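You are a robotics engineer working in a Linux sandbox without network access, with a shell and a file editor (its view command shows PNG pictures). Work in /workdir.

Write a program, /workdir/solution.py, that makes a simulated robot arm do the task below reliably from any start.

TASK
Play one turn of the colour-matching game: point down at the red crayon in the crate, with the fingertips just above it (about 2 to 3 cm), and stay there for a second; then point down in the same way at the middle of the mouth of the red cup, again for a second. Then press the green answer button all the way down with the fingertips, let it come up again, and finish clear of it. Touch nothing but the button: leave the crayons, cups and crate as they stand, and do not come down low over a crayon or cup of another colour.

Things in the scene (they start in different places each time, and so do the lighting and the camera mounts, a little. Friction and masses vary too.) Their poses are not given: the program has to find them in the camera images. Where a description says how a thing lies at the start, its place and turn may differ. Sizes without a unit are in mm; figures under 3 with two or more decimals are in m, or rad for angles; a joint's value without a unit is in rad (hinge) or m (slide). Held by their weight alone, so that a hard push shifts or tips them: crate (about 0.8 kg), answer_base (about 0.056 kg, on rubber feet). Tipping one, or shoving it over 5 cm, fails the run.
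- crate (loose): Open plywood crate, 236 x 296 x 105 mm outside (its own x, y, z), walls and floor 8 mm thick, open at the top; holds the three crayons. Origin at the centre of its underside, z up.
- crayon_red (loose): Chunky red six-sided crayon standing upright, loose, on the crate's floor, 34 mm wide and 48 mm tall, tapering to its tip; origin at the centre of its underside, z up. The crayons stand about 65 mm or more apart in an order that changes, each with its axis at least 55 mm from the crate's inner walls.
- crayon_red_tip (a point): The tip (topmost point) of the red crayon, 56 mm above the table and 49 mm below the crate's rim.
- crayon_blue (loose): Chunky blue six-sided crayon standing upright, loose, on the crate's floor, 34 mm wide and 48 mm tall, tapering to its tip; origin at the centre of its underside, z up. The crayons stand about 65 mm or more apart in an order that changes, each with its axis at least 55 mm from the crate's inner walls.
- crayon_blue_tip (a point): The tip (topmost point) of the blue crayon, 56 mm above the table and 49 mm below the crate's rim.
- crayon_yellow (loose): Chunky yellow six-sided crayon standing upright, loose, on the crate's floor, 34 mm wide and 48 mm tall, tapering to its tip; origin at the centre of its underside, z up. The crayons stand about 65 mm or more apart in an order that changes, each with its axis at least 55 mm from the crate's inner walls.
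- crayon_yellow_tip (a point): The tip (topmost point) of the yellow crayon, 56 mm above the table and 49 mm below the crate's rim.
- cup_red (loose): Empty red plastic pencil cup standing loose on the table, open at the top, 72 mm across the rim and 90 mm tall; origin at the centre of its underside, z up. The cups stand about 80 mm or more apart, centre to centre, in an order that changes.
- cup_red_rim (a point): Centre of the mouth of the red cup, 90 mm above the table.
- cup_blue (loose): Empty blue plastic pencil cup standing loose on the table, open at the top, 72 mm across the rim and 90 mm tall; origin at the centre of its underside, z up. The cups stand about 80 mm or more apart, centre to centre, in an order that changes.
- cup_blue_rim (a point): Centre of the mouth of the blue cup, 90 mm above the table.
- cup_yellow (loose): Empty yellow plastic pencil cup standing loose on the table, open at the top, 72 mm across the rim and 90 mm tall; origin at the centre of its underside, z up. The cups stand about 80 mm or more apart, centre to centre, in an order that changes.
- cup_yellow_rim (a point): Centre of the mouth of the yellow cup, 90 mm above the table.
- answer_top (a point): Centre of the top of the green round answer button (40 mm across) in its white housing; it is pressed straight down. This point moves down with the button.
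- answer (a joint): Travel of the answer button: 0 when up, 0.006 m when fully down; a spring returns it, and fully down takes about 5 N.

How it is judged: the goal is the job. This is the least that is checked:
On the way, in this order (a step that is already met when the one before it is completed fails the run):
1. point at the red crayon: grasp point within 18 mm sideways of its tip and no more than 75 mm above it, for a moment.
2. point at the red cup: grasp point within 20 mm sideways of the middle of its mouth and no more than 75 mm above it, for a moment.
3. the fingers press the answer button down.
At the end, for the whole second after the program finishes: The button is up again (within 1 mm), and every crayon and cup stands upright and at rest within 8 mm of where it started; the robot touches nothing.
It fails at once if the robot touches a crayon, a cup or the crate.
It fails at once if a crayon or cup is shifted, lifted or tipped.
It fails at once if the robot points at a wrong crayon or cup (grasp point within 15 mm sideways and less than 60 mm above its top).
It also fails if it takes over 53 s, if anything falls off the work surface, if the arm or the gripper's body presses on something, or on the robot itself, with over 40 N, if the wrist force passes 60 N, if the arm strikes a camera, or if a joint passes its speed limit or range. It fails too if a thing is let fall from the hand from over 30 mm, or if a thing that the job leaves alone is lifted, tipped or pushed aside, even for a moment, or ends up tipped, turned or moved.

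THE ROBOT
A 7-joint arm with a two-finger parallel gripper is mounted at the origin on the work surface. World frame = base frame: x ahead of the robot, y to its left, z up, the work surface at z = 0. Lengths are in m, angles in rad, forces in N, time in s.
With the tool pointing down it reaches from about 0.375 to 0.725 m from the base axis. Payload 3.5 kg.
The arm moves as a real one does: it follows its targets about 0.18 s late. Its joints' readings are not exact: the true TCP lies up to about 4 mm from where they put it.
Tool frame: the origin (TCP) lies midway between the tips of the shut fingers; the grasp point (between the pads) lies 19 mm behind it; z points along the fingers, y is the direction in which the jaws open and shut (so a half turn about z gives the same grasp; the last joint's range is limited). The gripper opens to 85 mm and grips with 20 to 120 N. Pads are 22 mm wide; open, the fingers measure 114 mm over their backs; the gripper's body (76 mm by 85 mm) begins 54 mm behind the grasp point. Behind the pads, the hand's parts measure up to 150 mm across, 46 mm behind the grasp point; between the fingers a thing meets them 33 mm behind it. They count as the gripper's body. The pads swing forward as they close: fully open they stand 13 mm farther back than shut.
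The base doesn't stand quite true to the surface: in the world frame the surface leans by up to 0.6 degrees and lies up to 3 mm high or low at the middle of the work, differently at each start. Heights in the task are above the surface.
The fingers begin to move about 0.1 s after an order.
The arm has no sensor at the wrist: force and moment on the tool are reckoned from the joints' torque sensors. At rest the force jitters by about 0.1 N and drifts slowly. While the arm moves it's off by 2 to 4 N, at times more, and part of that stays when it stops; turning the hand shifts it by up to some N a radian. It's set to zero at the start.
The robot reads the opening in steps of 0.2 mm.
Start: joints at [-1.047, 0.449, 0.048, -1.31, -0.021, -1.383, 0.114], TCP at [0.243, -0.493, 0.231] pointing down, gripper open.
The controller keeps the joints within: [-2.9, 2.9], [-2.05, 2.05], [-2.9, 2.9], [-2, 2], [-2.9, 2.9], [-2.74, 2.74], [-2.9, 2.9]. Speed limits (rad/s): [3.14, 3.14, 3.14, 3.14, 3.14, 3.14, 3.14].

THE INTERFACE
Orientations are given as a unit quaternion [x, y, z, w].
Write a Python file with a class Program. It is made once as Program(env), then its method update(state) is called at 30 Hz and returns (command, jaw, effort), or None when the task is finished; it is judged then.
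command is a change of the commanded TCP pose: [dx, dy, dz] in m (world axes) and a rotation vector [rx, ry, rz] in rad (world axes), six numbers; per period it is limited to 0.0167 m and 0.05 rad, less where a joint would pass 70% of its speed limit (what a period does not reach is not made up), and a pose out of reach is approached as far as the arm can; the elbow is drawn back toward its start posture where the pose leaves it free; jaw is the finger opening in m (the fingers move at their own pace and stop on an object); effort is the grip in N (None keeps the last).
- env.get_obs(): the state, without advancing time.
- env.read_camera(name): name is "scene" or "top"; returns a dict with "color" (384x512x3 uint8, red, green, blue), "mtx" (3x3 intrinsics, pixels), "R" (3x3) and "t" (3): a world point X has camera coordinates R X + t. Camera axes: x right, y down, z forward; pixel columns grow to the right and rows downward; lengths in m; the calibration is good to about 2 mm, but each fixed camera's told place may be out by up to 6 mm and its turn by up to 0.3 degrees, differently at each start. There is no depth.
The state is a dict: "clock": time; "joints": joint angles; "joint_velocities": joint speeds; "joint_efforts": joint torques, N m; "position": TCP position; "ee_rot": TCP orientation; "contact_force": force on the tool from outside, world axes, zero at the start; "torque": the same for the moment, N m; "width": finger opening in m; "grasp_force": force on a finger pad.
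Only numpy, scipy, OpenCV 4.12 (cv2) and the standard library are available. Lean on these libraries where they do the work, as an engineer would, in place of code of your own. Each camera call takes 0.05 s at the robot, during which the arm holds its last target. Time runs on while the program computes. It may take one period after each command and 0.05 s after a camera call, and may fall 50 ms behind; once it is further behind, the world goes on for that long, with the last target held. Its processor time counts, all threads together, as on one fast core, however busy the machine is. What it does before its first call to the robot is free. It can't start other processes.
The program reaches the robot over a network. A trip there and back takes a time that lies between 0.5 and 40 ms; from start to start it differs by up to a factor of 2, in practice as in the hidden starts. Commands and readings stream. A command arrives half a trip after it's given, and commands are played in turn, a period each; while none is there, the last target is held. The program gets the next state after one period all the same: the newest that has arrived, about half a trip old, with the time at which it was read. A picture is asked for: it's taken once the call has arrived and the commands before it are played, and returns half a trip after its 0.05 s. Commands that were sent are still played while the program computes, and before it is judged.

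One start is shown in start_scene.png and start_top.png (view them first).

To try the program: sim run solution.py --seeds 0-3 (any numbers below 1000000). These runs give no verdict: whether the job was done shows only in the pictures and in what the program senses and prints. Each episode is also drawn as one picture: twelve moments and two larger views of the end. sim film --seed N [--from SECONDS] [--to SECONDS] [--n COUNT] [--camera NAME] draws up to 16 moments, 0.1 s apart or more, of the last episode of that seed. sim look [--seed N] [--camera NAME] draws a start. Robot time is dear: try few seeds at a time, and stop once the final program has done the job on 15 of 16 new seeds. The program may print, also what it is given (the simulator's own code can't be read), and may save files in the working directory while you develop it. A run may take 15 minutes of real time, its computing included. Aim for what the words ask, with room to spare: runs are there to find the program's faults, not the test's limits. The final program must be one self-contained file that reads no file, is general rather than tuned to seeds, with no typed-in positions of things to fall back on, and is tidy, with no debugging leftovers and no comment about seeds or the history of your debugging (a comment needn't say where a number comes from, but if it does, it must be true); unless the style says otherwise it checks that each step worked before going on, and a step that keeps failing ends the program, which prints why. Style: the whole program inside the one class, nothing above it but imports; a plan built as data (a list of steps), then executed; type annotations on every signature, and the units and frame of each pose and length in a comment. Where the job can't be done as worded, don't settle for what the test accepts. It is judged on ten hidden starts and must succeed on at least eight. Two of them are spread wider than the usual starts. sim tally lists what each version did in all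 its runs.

View /workdir/start_scene.png

View /workdir/start_top.png

```bash
cd /workdir; ls -la; sim --help; sim run --help; sim look --help; sim film --help; python3 -c "import cv2,scipy,numpy;print(cv2.__version__,scipy.__version__,numpy.__version__)"; nproc
```

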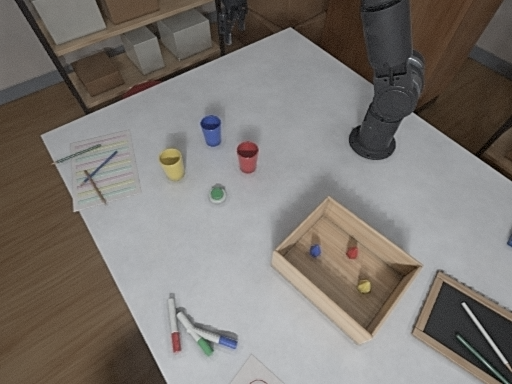

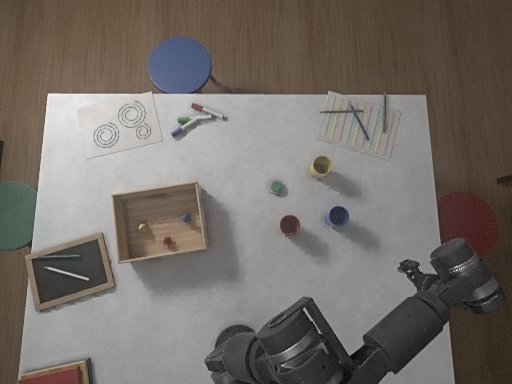

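```text
total 552
drwxr-xr-x  3 agent agent   4096 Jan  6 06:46 .
drwxr-xr-x 23 root  root    4096 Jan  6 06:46 ..
drwxr-xr-x  2 agent agent   4096 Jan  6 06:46 pics
-rw-r--r--  1 agent agent 286319 Jan  1  1970 start_scene.png
-rw-r--r--  1 agent agent 265187 Jan  1  1970 start_top.png
usage: sim [-h] {run,look,film,tally} ...

positional arguments:
  {run,look,film,tally}

options:
  -h, --help            show this help message and exit
usage: sim run [-h] [--seeds SEEDS] [--film] program

positional arguments:
  program

options:
  -h, --help     show this help message and exit
  --seeds SEEDS
  --film
usage: sim look [-h] [--seed SEED] [--camera CAMERA]

options:
  -h, --help       show this help message and exit
  --seed SEED
  --camera CAMERA
usage: sim film [-h] [--seed SEED] [--from START] [--to STOP] [--n N]
                [--camera CAMERA]

options:
  -h, --help       show this help message and exit
  --seed SEED
  --from START
  --to STOP
  --n N
  --camera CAMERA
4.12.0 1.16.1 2.3.5
4
```

```bash
cd /workdir; mkdir -p data; cat > grab.py <<'E'
import numpy as np, pickle, time, os
class Program:
    def __init__(s, env):
        s.env=env
        d={'obs':env.get_obs()}
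        for n in('scene','top'):
            d[n]=[env.read_camera(n) for _ in range(4)]
        d['obs2']=env.get_obs()
        k=len(os.listdir('data'))
        pickle.dump(d,open(f'data/g{k:03d}.pkl','wb'))
        print(k,d['obs'],d['obs2']['clock'])
        for n in('scene','top'):
            c=d[n][0]; print(n,c['mtx'],c['R'],-c['R'].T@c['t'])
    def update(s,st): return None
E
sim run grab.py --seeds 0-1; ls data pics; sim look --seed 2; ls pics
```

```text
seed 0: ran (1.82 s)
  peaks (forces smoothed over 0.04 s; joint_speed as a share of its limit): {'wrist_N': 0.06, 'joint_speed': 0.0}
  printed:
    1 {'clock': 0.0, 'joints': array([-1.04462442,  0.45127055,  0.05045534, -1.30997527, -0.01755809,
           -1.38500868,  0.11443022]), 'joint_velocities': array([-0.00111647, -0.00051568, -0.00112015,  0.0006316 ,  0.00075021,
            0.00255365,  0.00015619]), 'joint_efforts': array([-1.20630071e-01, -3.23124018e+01, -2.20724119e+00,  1.77211074e+01,
           -1.26870815e+00,  1.37705047e-02,  1.75694670e-02]), 'position': array([ 0.24584822, -0.49130797,  0.22964672]), 'ee_rot': array([ 8.49810128e-01, -5.27079554e-01, -8.48166723e-04, -3.02824747e-03]), 'contact_force': array([0., 0., 0.]), 'torque': array([-0.00260632, -0.00168586, -0.00392031]), 'grasp_force': 0.0, 'width': 0.0855} 0.5167
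    scene [[307.74660635   0.         255.27499914]
     [  0.         307.74660635 196.60378841]
     [  0.           0.           1.        ]] [[-0.82839704  0.56003802  0.01075933]
     [ 0.48177651  0.72216992 -0.49634867]
     [-0.28574419 -0.40599018 -0.86805658]] [0.78587495 0.35547603 0.87868459]
    top [[330.70739388   0.         247.55166838]
     [  0.         330.70739388 191.26860571]
     [  0.           0.           1.        ]] [[-0.00730829 -0.99996601 -0.00381683]
     [-0.98617129  0.00783934 -0.16554376]
     [ 0.16556806  0.00255421 -0.98619506]] [ 0.34431384 -0.03886304  1.22824784]
seed 1: ran (1.77 s)
  peaks (forces smoothed over 0.04 s; joint_speed as a share of its limit): {'wrist_N': 0.01, 'joint_speed': 0.0}
  printed:
    0 {'clock': 0.0, 'joints': array([-1.04859607,  0.45127137,  0.05050617, -1.30997791, -0.02113467,
           -1.38450048,  0.11426455]), 'joint_velocities': array([-1.42871828e-03, -5.86029852e-05,  1.62570146e-03,  1.76351222e-03,
            3.10845172e-04,  1.45533876e-03,  7.91036863e-04]), 'joint_efforts': array([ 2.21801614e-01, -3.23295963e+01, -1.94630428e+00,  1.77344323e+01,
           -1.52056134e+00,  1.92320454e-02,  1.81781548e-02]), 'position': array([ 0.24307903, -0.49305025,  0.22983813]), 'ee_rot': array([ 0.84899675, -0.52839461, -0.00136065, -0.00134397]), 'contact_force': array([0., 0., 0.]), 'torque': array([ 0.0038686 , -0.00885119,  0.00261871]), 'grasp_force': 0.0, 'width': 0.0855} 0.475
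    scene [[307.74660635   0.         255.27499914]
     [  0.         307.74660635 196.60378841]
     [  0.           0.           1.        ]] [[-0.80148506  0.59792143  0.01056679]
     [ 0.51373878  0.69747156 -0.49960573]
     [-0.30609501 -0.39499796 -0.86618846]] [0.79541648 0.33940315 0.8330465 ]
    top [[330.70739388   0.         247.55166838]
     [  0.         330.70739388 191.26860571]
     [  0.           0.           1.        ]] [[-1.99210389e-02 -9.99795092e-01 -3.59524881e-03]
     [-9.85943903e-01  2.02414322e-02 -1.65846028e-01]
     [ 1.65884817e-01  2.40888480e-04 -9.86145106e-01]] [ 0.33692896 -0.02077011  1.24816848]
2 run
data:
g000.pkl
g001.pkl

pics:
picture: /workdir/pics/look_1.png
look_1.png
```

```bash
cd /workdir; cat > v.py <<'E'
import pickle,cv2,numpy as np,sys
d=pickle.load(open(sys.argv[1],'rb'))
out=[]
for n in('scene','top'):
    im=np.mean([c['color'] for c in d[n]],0)
    print(n,np.std([c['color'].astype(float) for c in d[n]],0,ddof=1).mean())
    c=d[n][0]
    P=np.array([[x,y,z] for x in(.33,.73) for y in(-.42,.45) for z in (0,.1)])
    q=(c['mtx']@(c['R']@P.T+c['t'][:,None]));q=(q[:2]/q[2]).T
    x0,y0=np.maximum(q.min(0).astype(int),0);x1,y1=q.max(0).astype(int)
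    s=1500/(x1-x0)
    o=cv2.resize(im[y0:y1,x0:x1].astype(np.uint8),None,fx=s,fy=s,interpolation=cv2.INTER_CUBIC)
    cv2.imwrite(f'pics/v_{n}.png',o[:,:,::-1])
E
python3 v.py data/g001.pkl
```

View /workdir/pics/v_scene.png

View /workdir/pics/v_top.png

View /workdir/pics/look_1.png

```text
scene 2.3307990165356194
top 1.9628141540149144
```

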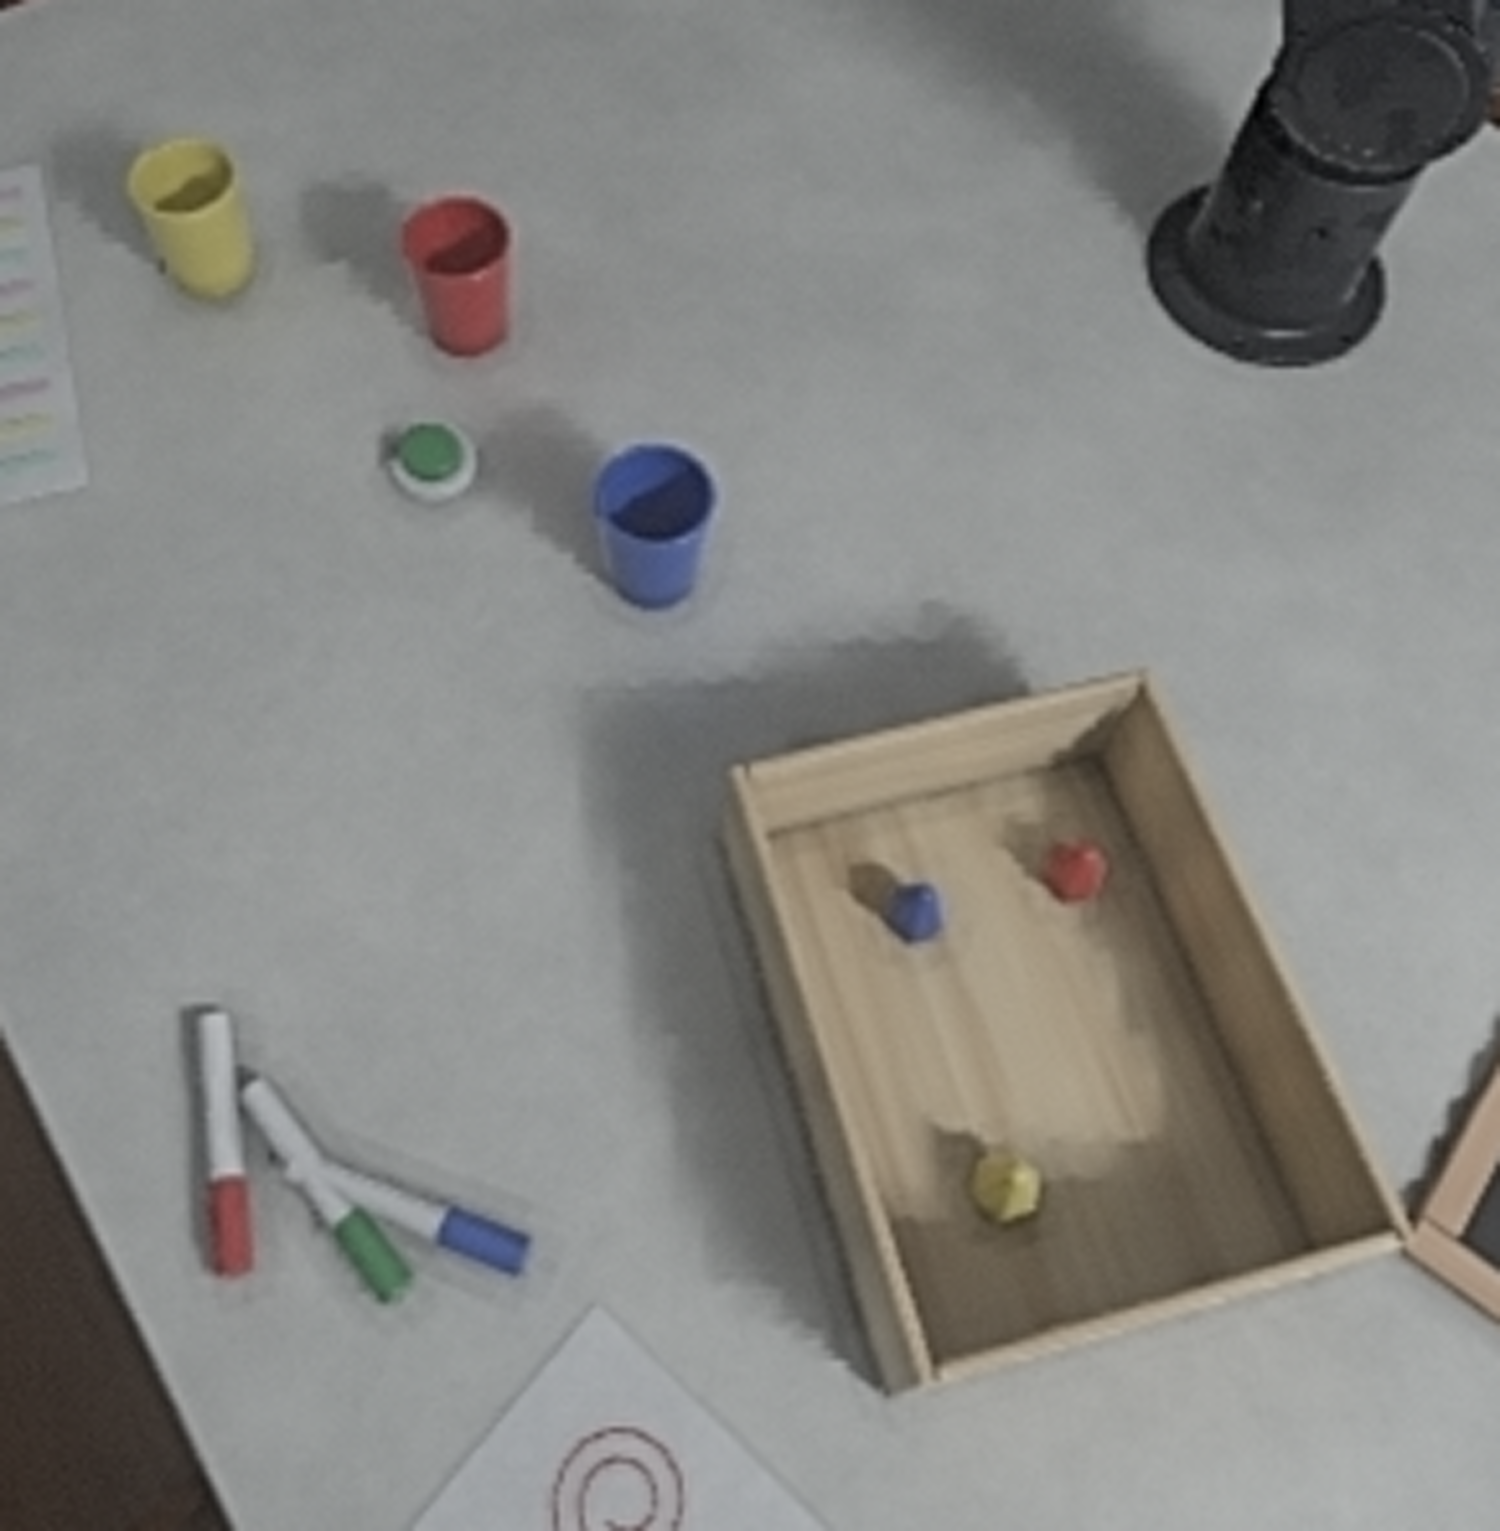

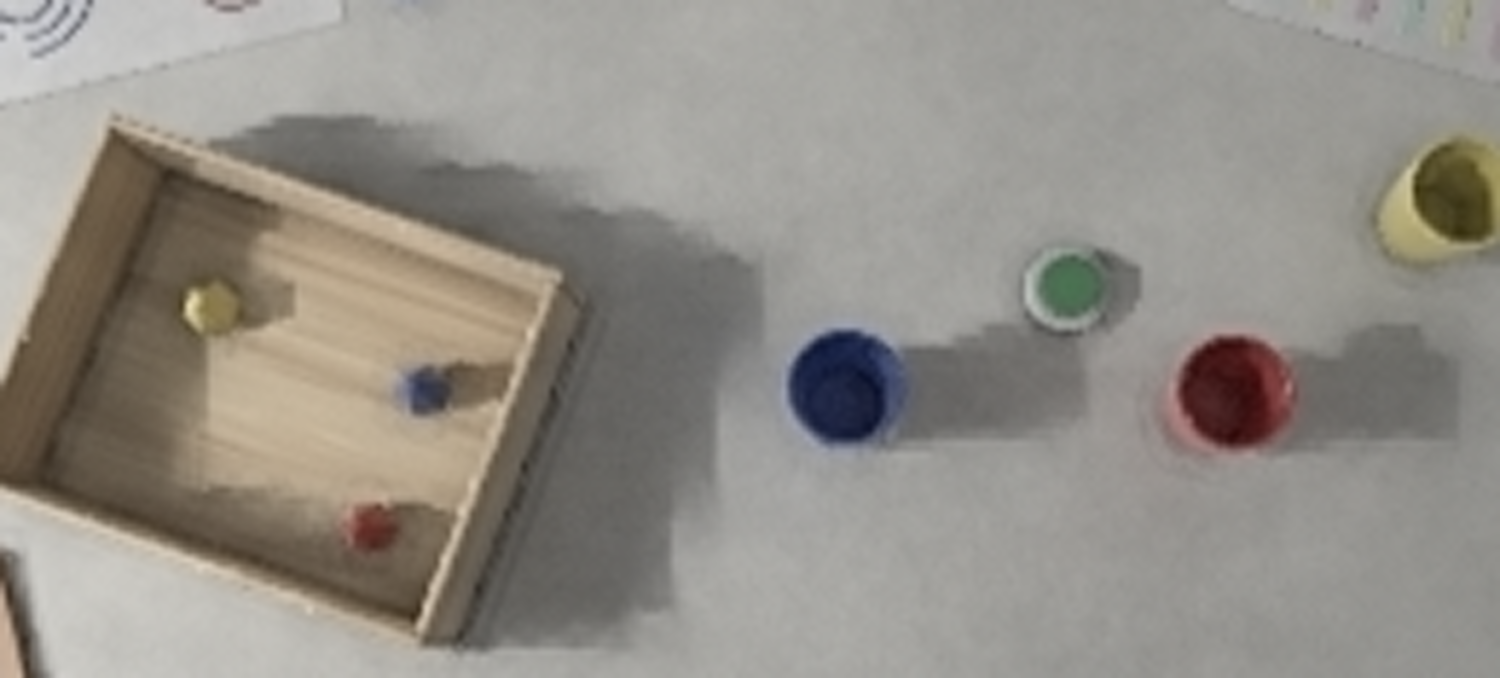

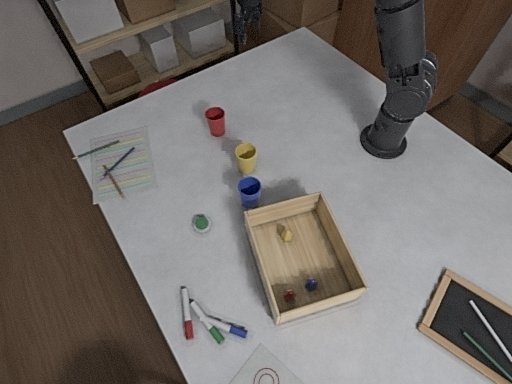

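```bash
cd /workdir; cat > grab.py <<'E'
import numpy as np, pickle, time, os
class Program:
    def __init__(s, env):
        d={'obs':env.get_obs()}
        for n in('scene','top'):
            d[n]=[env.read_camera(n) for _ in range(3)]
        k=int(abs(d['top'][0]['t'][0])*1e7)%100000
        pickle.dump(d,open(f'data/h{k:05d}.pkl','wb'))
        print(k)
    def update(s,st): return None
E
sim run grab.py --seeds 2-23 > grab.log; python3 - <<'E'
import re,os
t=open('grab.log').read()
for s,k in re.findall(r'seed (\d+):.*?printed:\s+(\d+)',t,re.S):
    os.rename(f'data/h{int(k):05d}.pkl',f'data/s{int(s):03d}.pkl')
os.rename('data/g001.pkl','data/s000.pkl');os.rename('data/g000.pkl','data/s001.pkl')
import pickle,cv2,numpy as np,glob
fs=sorted(glob.glob('data/s*.pkl'));print(len(fs))
for n,sl in(('top',np.s_[80:320,40:440]),('scene',np.s_[60:384,60:460])):
    ims=[pickle.load(open(f,'rb'))[n][0]['color'][sl] for f in fs]
    cv2.imwrite(f'pics/all_{n}.png',np.vstack([np.hstack(ims[i:i+4]) for i in range(0,24,4)])[:,:,::-1])
E
```

View /workdir/pics/all_top.png

View /workdir/pics/all_scene.png

```text
24
```

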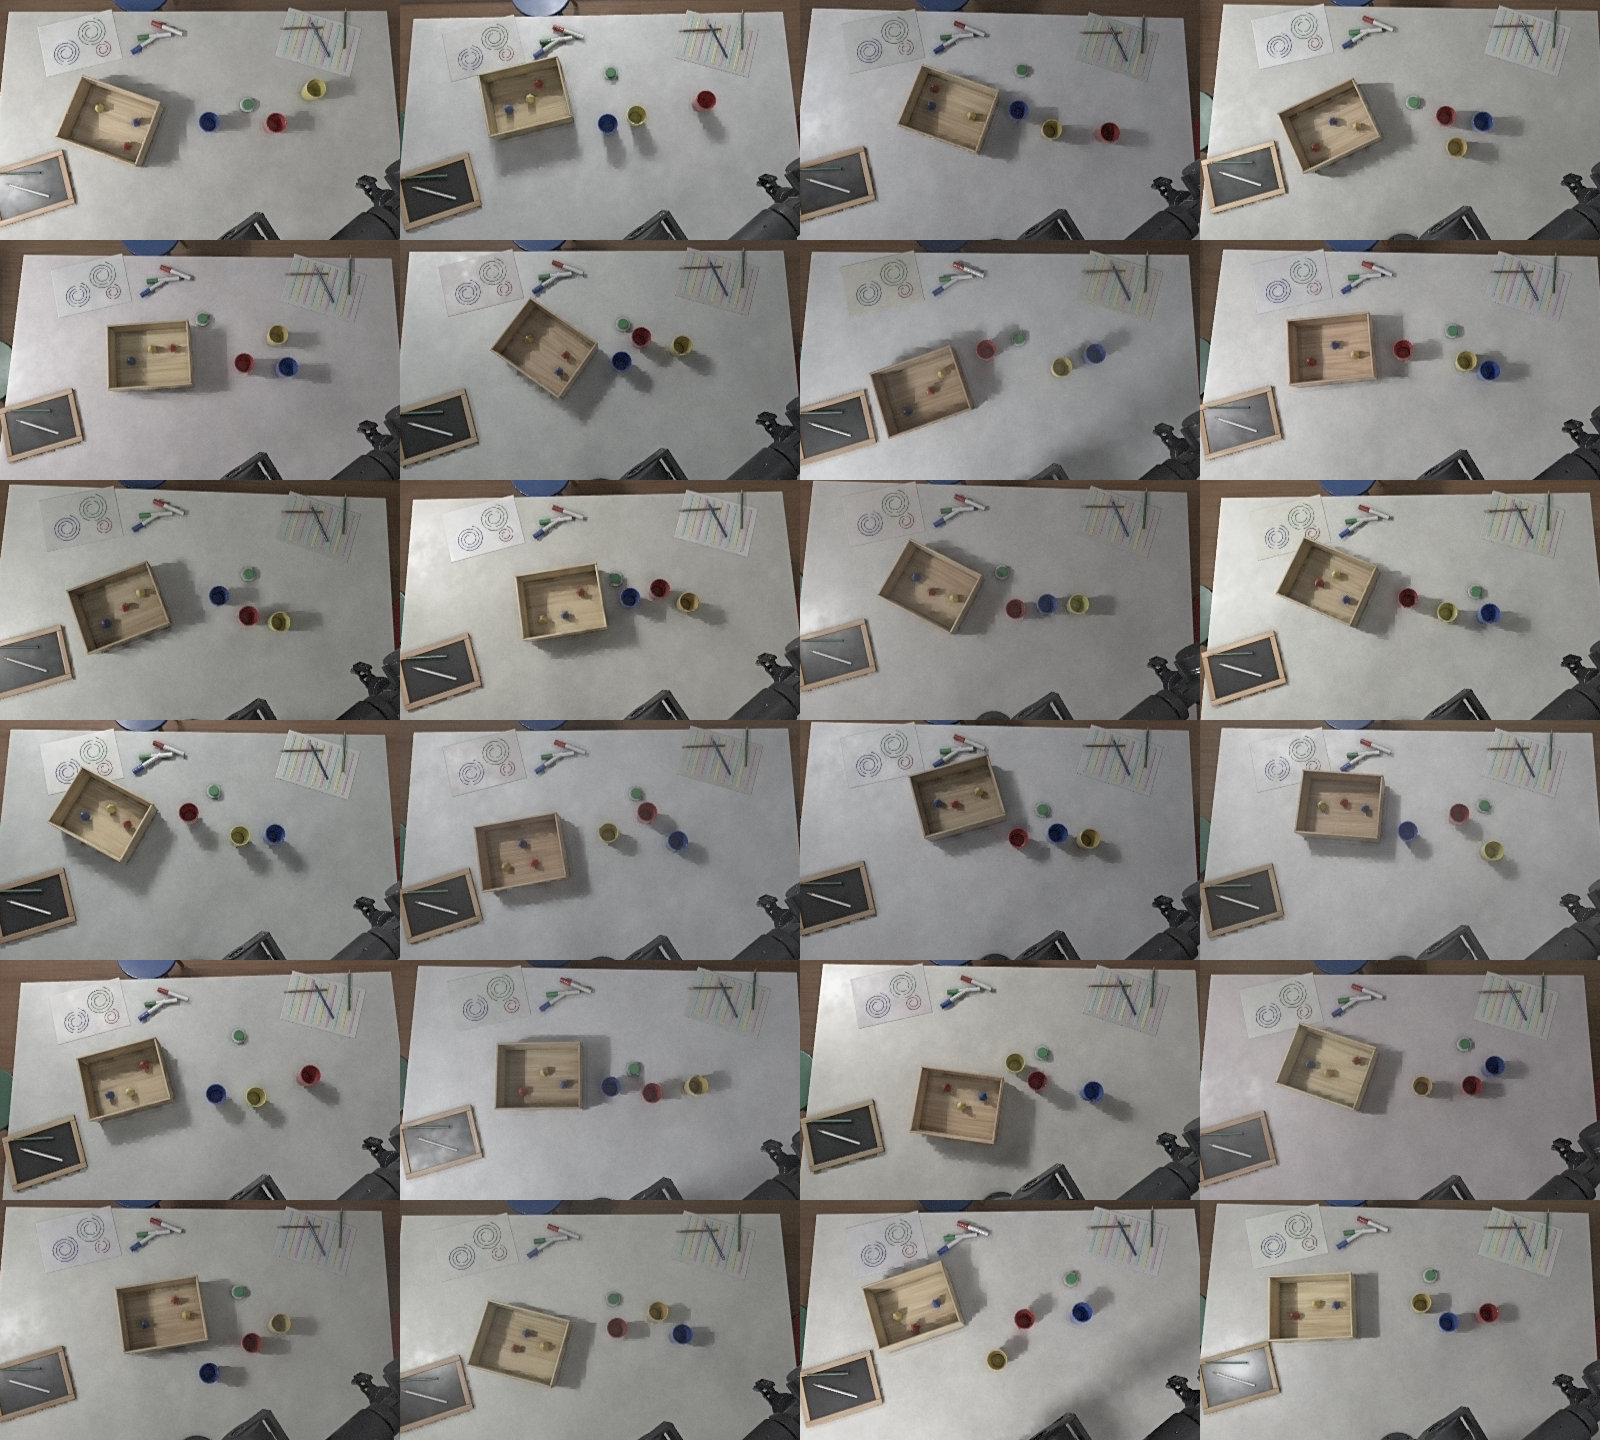

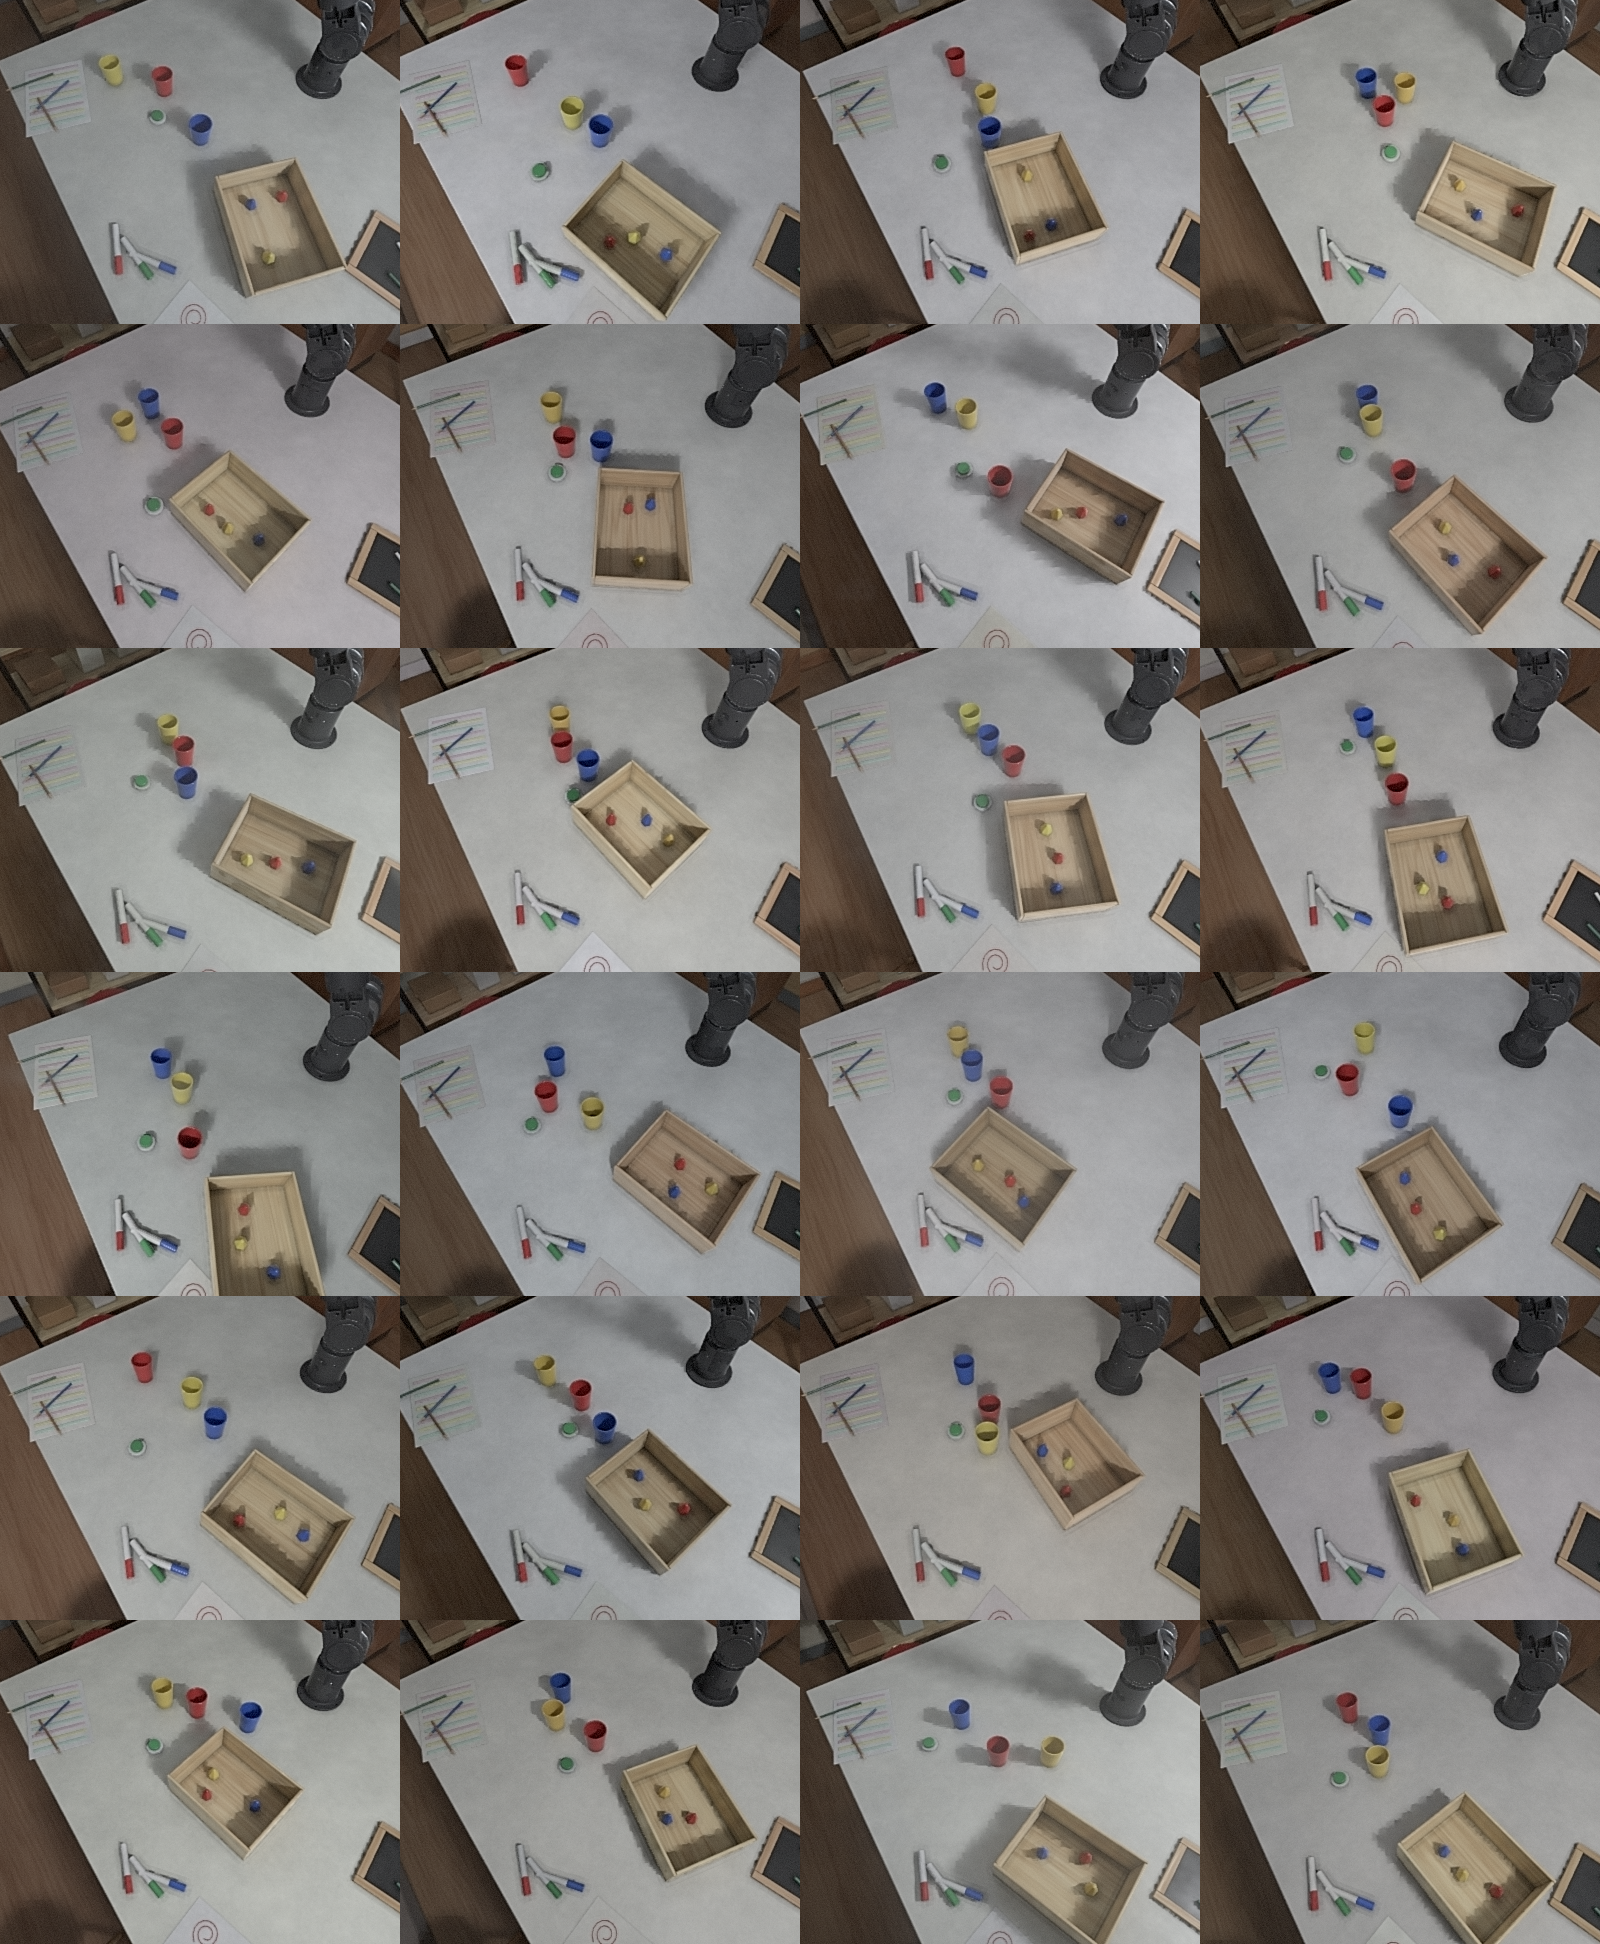

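```bash
cd /workdir; cat > c.py <<'E'
import pickle,cv2,numpy as np,glob
rows=[]
for s in (6,9,10,14,18,22):
    d=pickle.load(open(f'data/s{s:03d}.pkl','rb'))
    im=np.mean([c['color'] for c in d['top']],0).astype(np.float32)
    w=np.median(im[120:280,100:400].reshape(-1,3),0); im=im/w*0.6
    im=im[125:265,100:370]
    r,g,b=im.transpose(2,0,1); S=im.mean(2)+.03
    f=lambda a,k:np.repeat(np.clip(a*k,0,1)[...,None],3,2)
    hsv=cv2.cvtColor(im,cv2.COLOR_RGB2HSV)
    rows.append(np.hstack([np.clip(im,0,1),f(((r-g)-np.maximum(g-b,0))/S,1.5),f((np.minimum(g,r)-b)/S,1.5)]))
o=cv2.resize(np.vstack(rows),None,fx=2.2,fy=2.2,interpolation=cv2.INTER_NEAREST)
cv2.imwrite('pics/c.png',(o[:,:,::-1]*255).astype(np.uint8))
E
python3 c.py
```

View /workdir/pics/c.png

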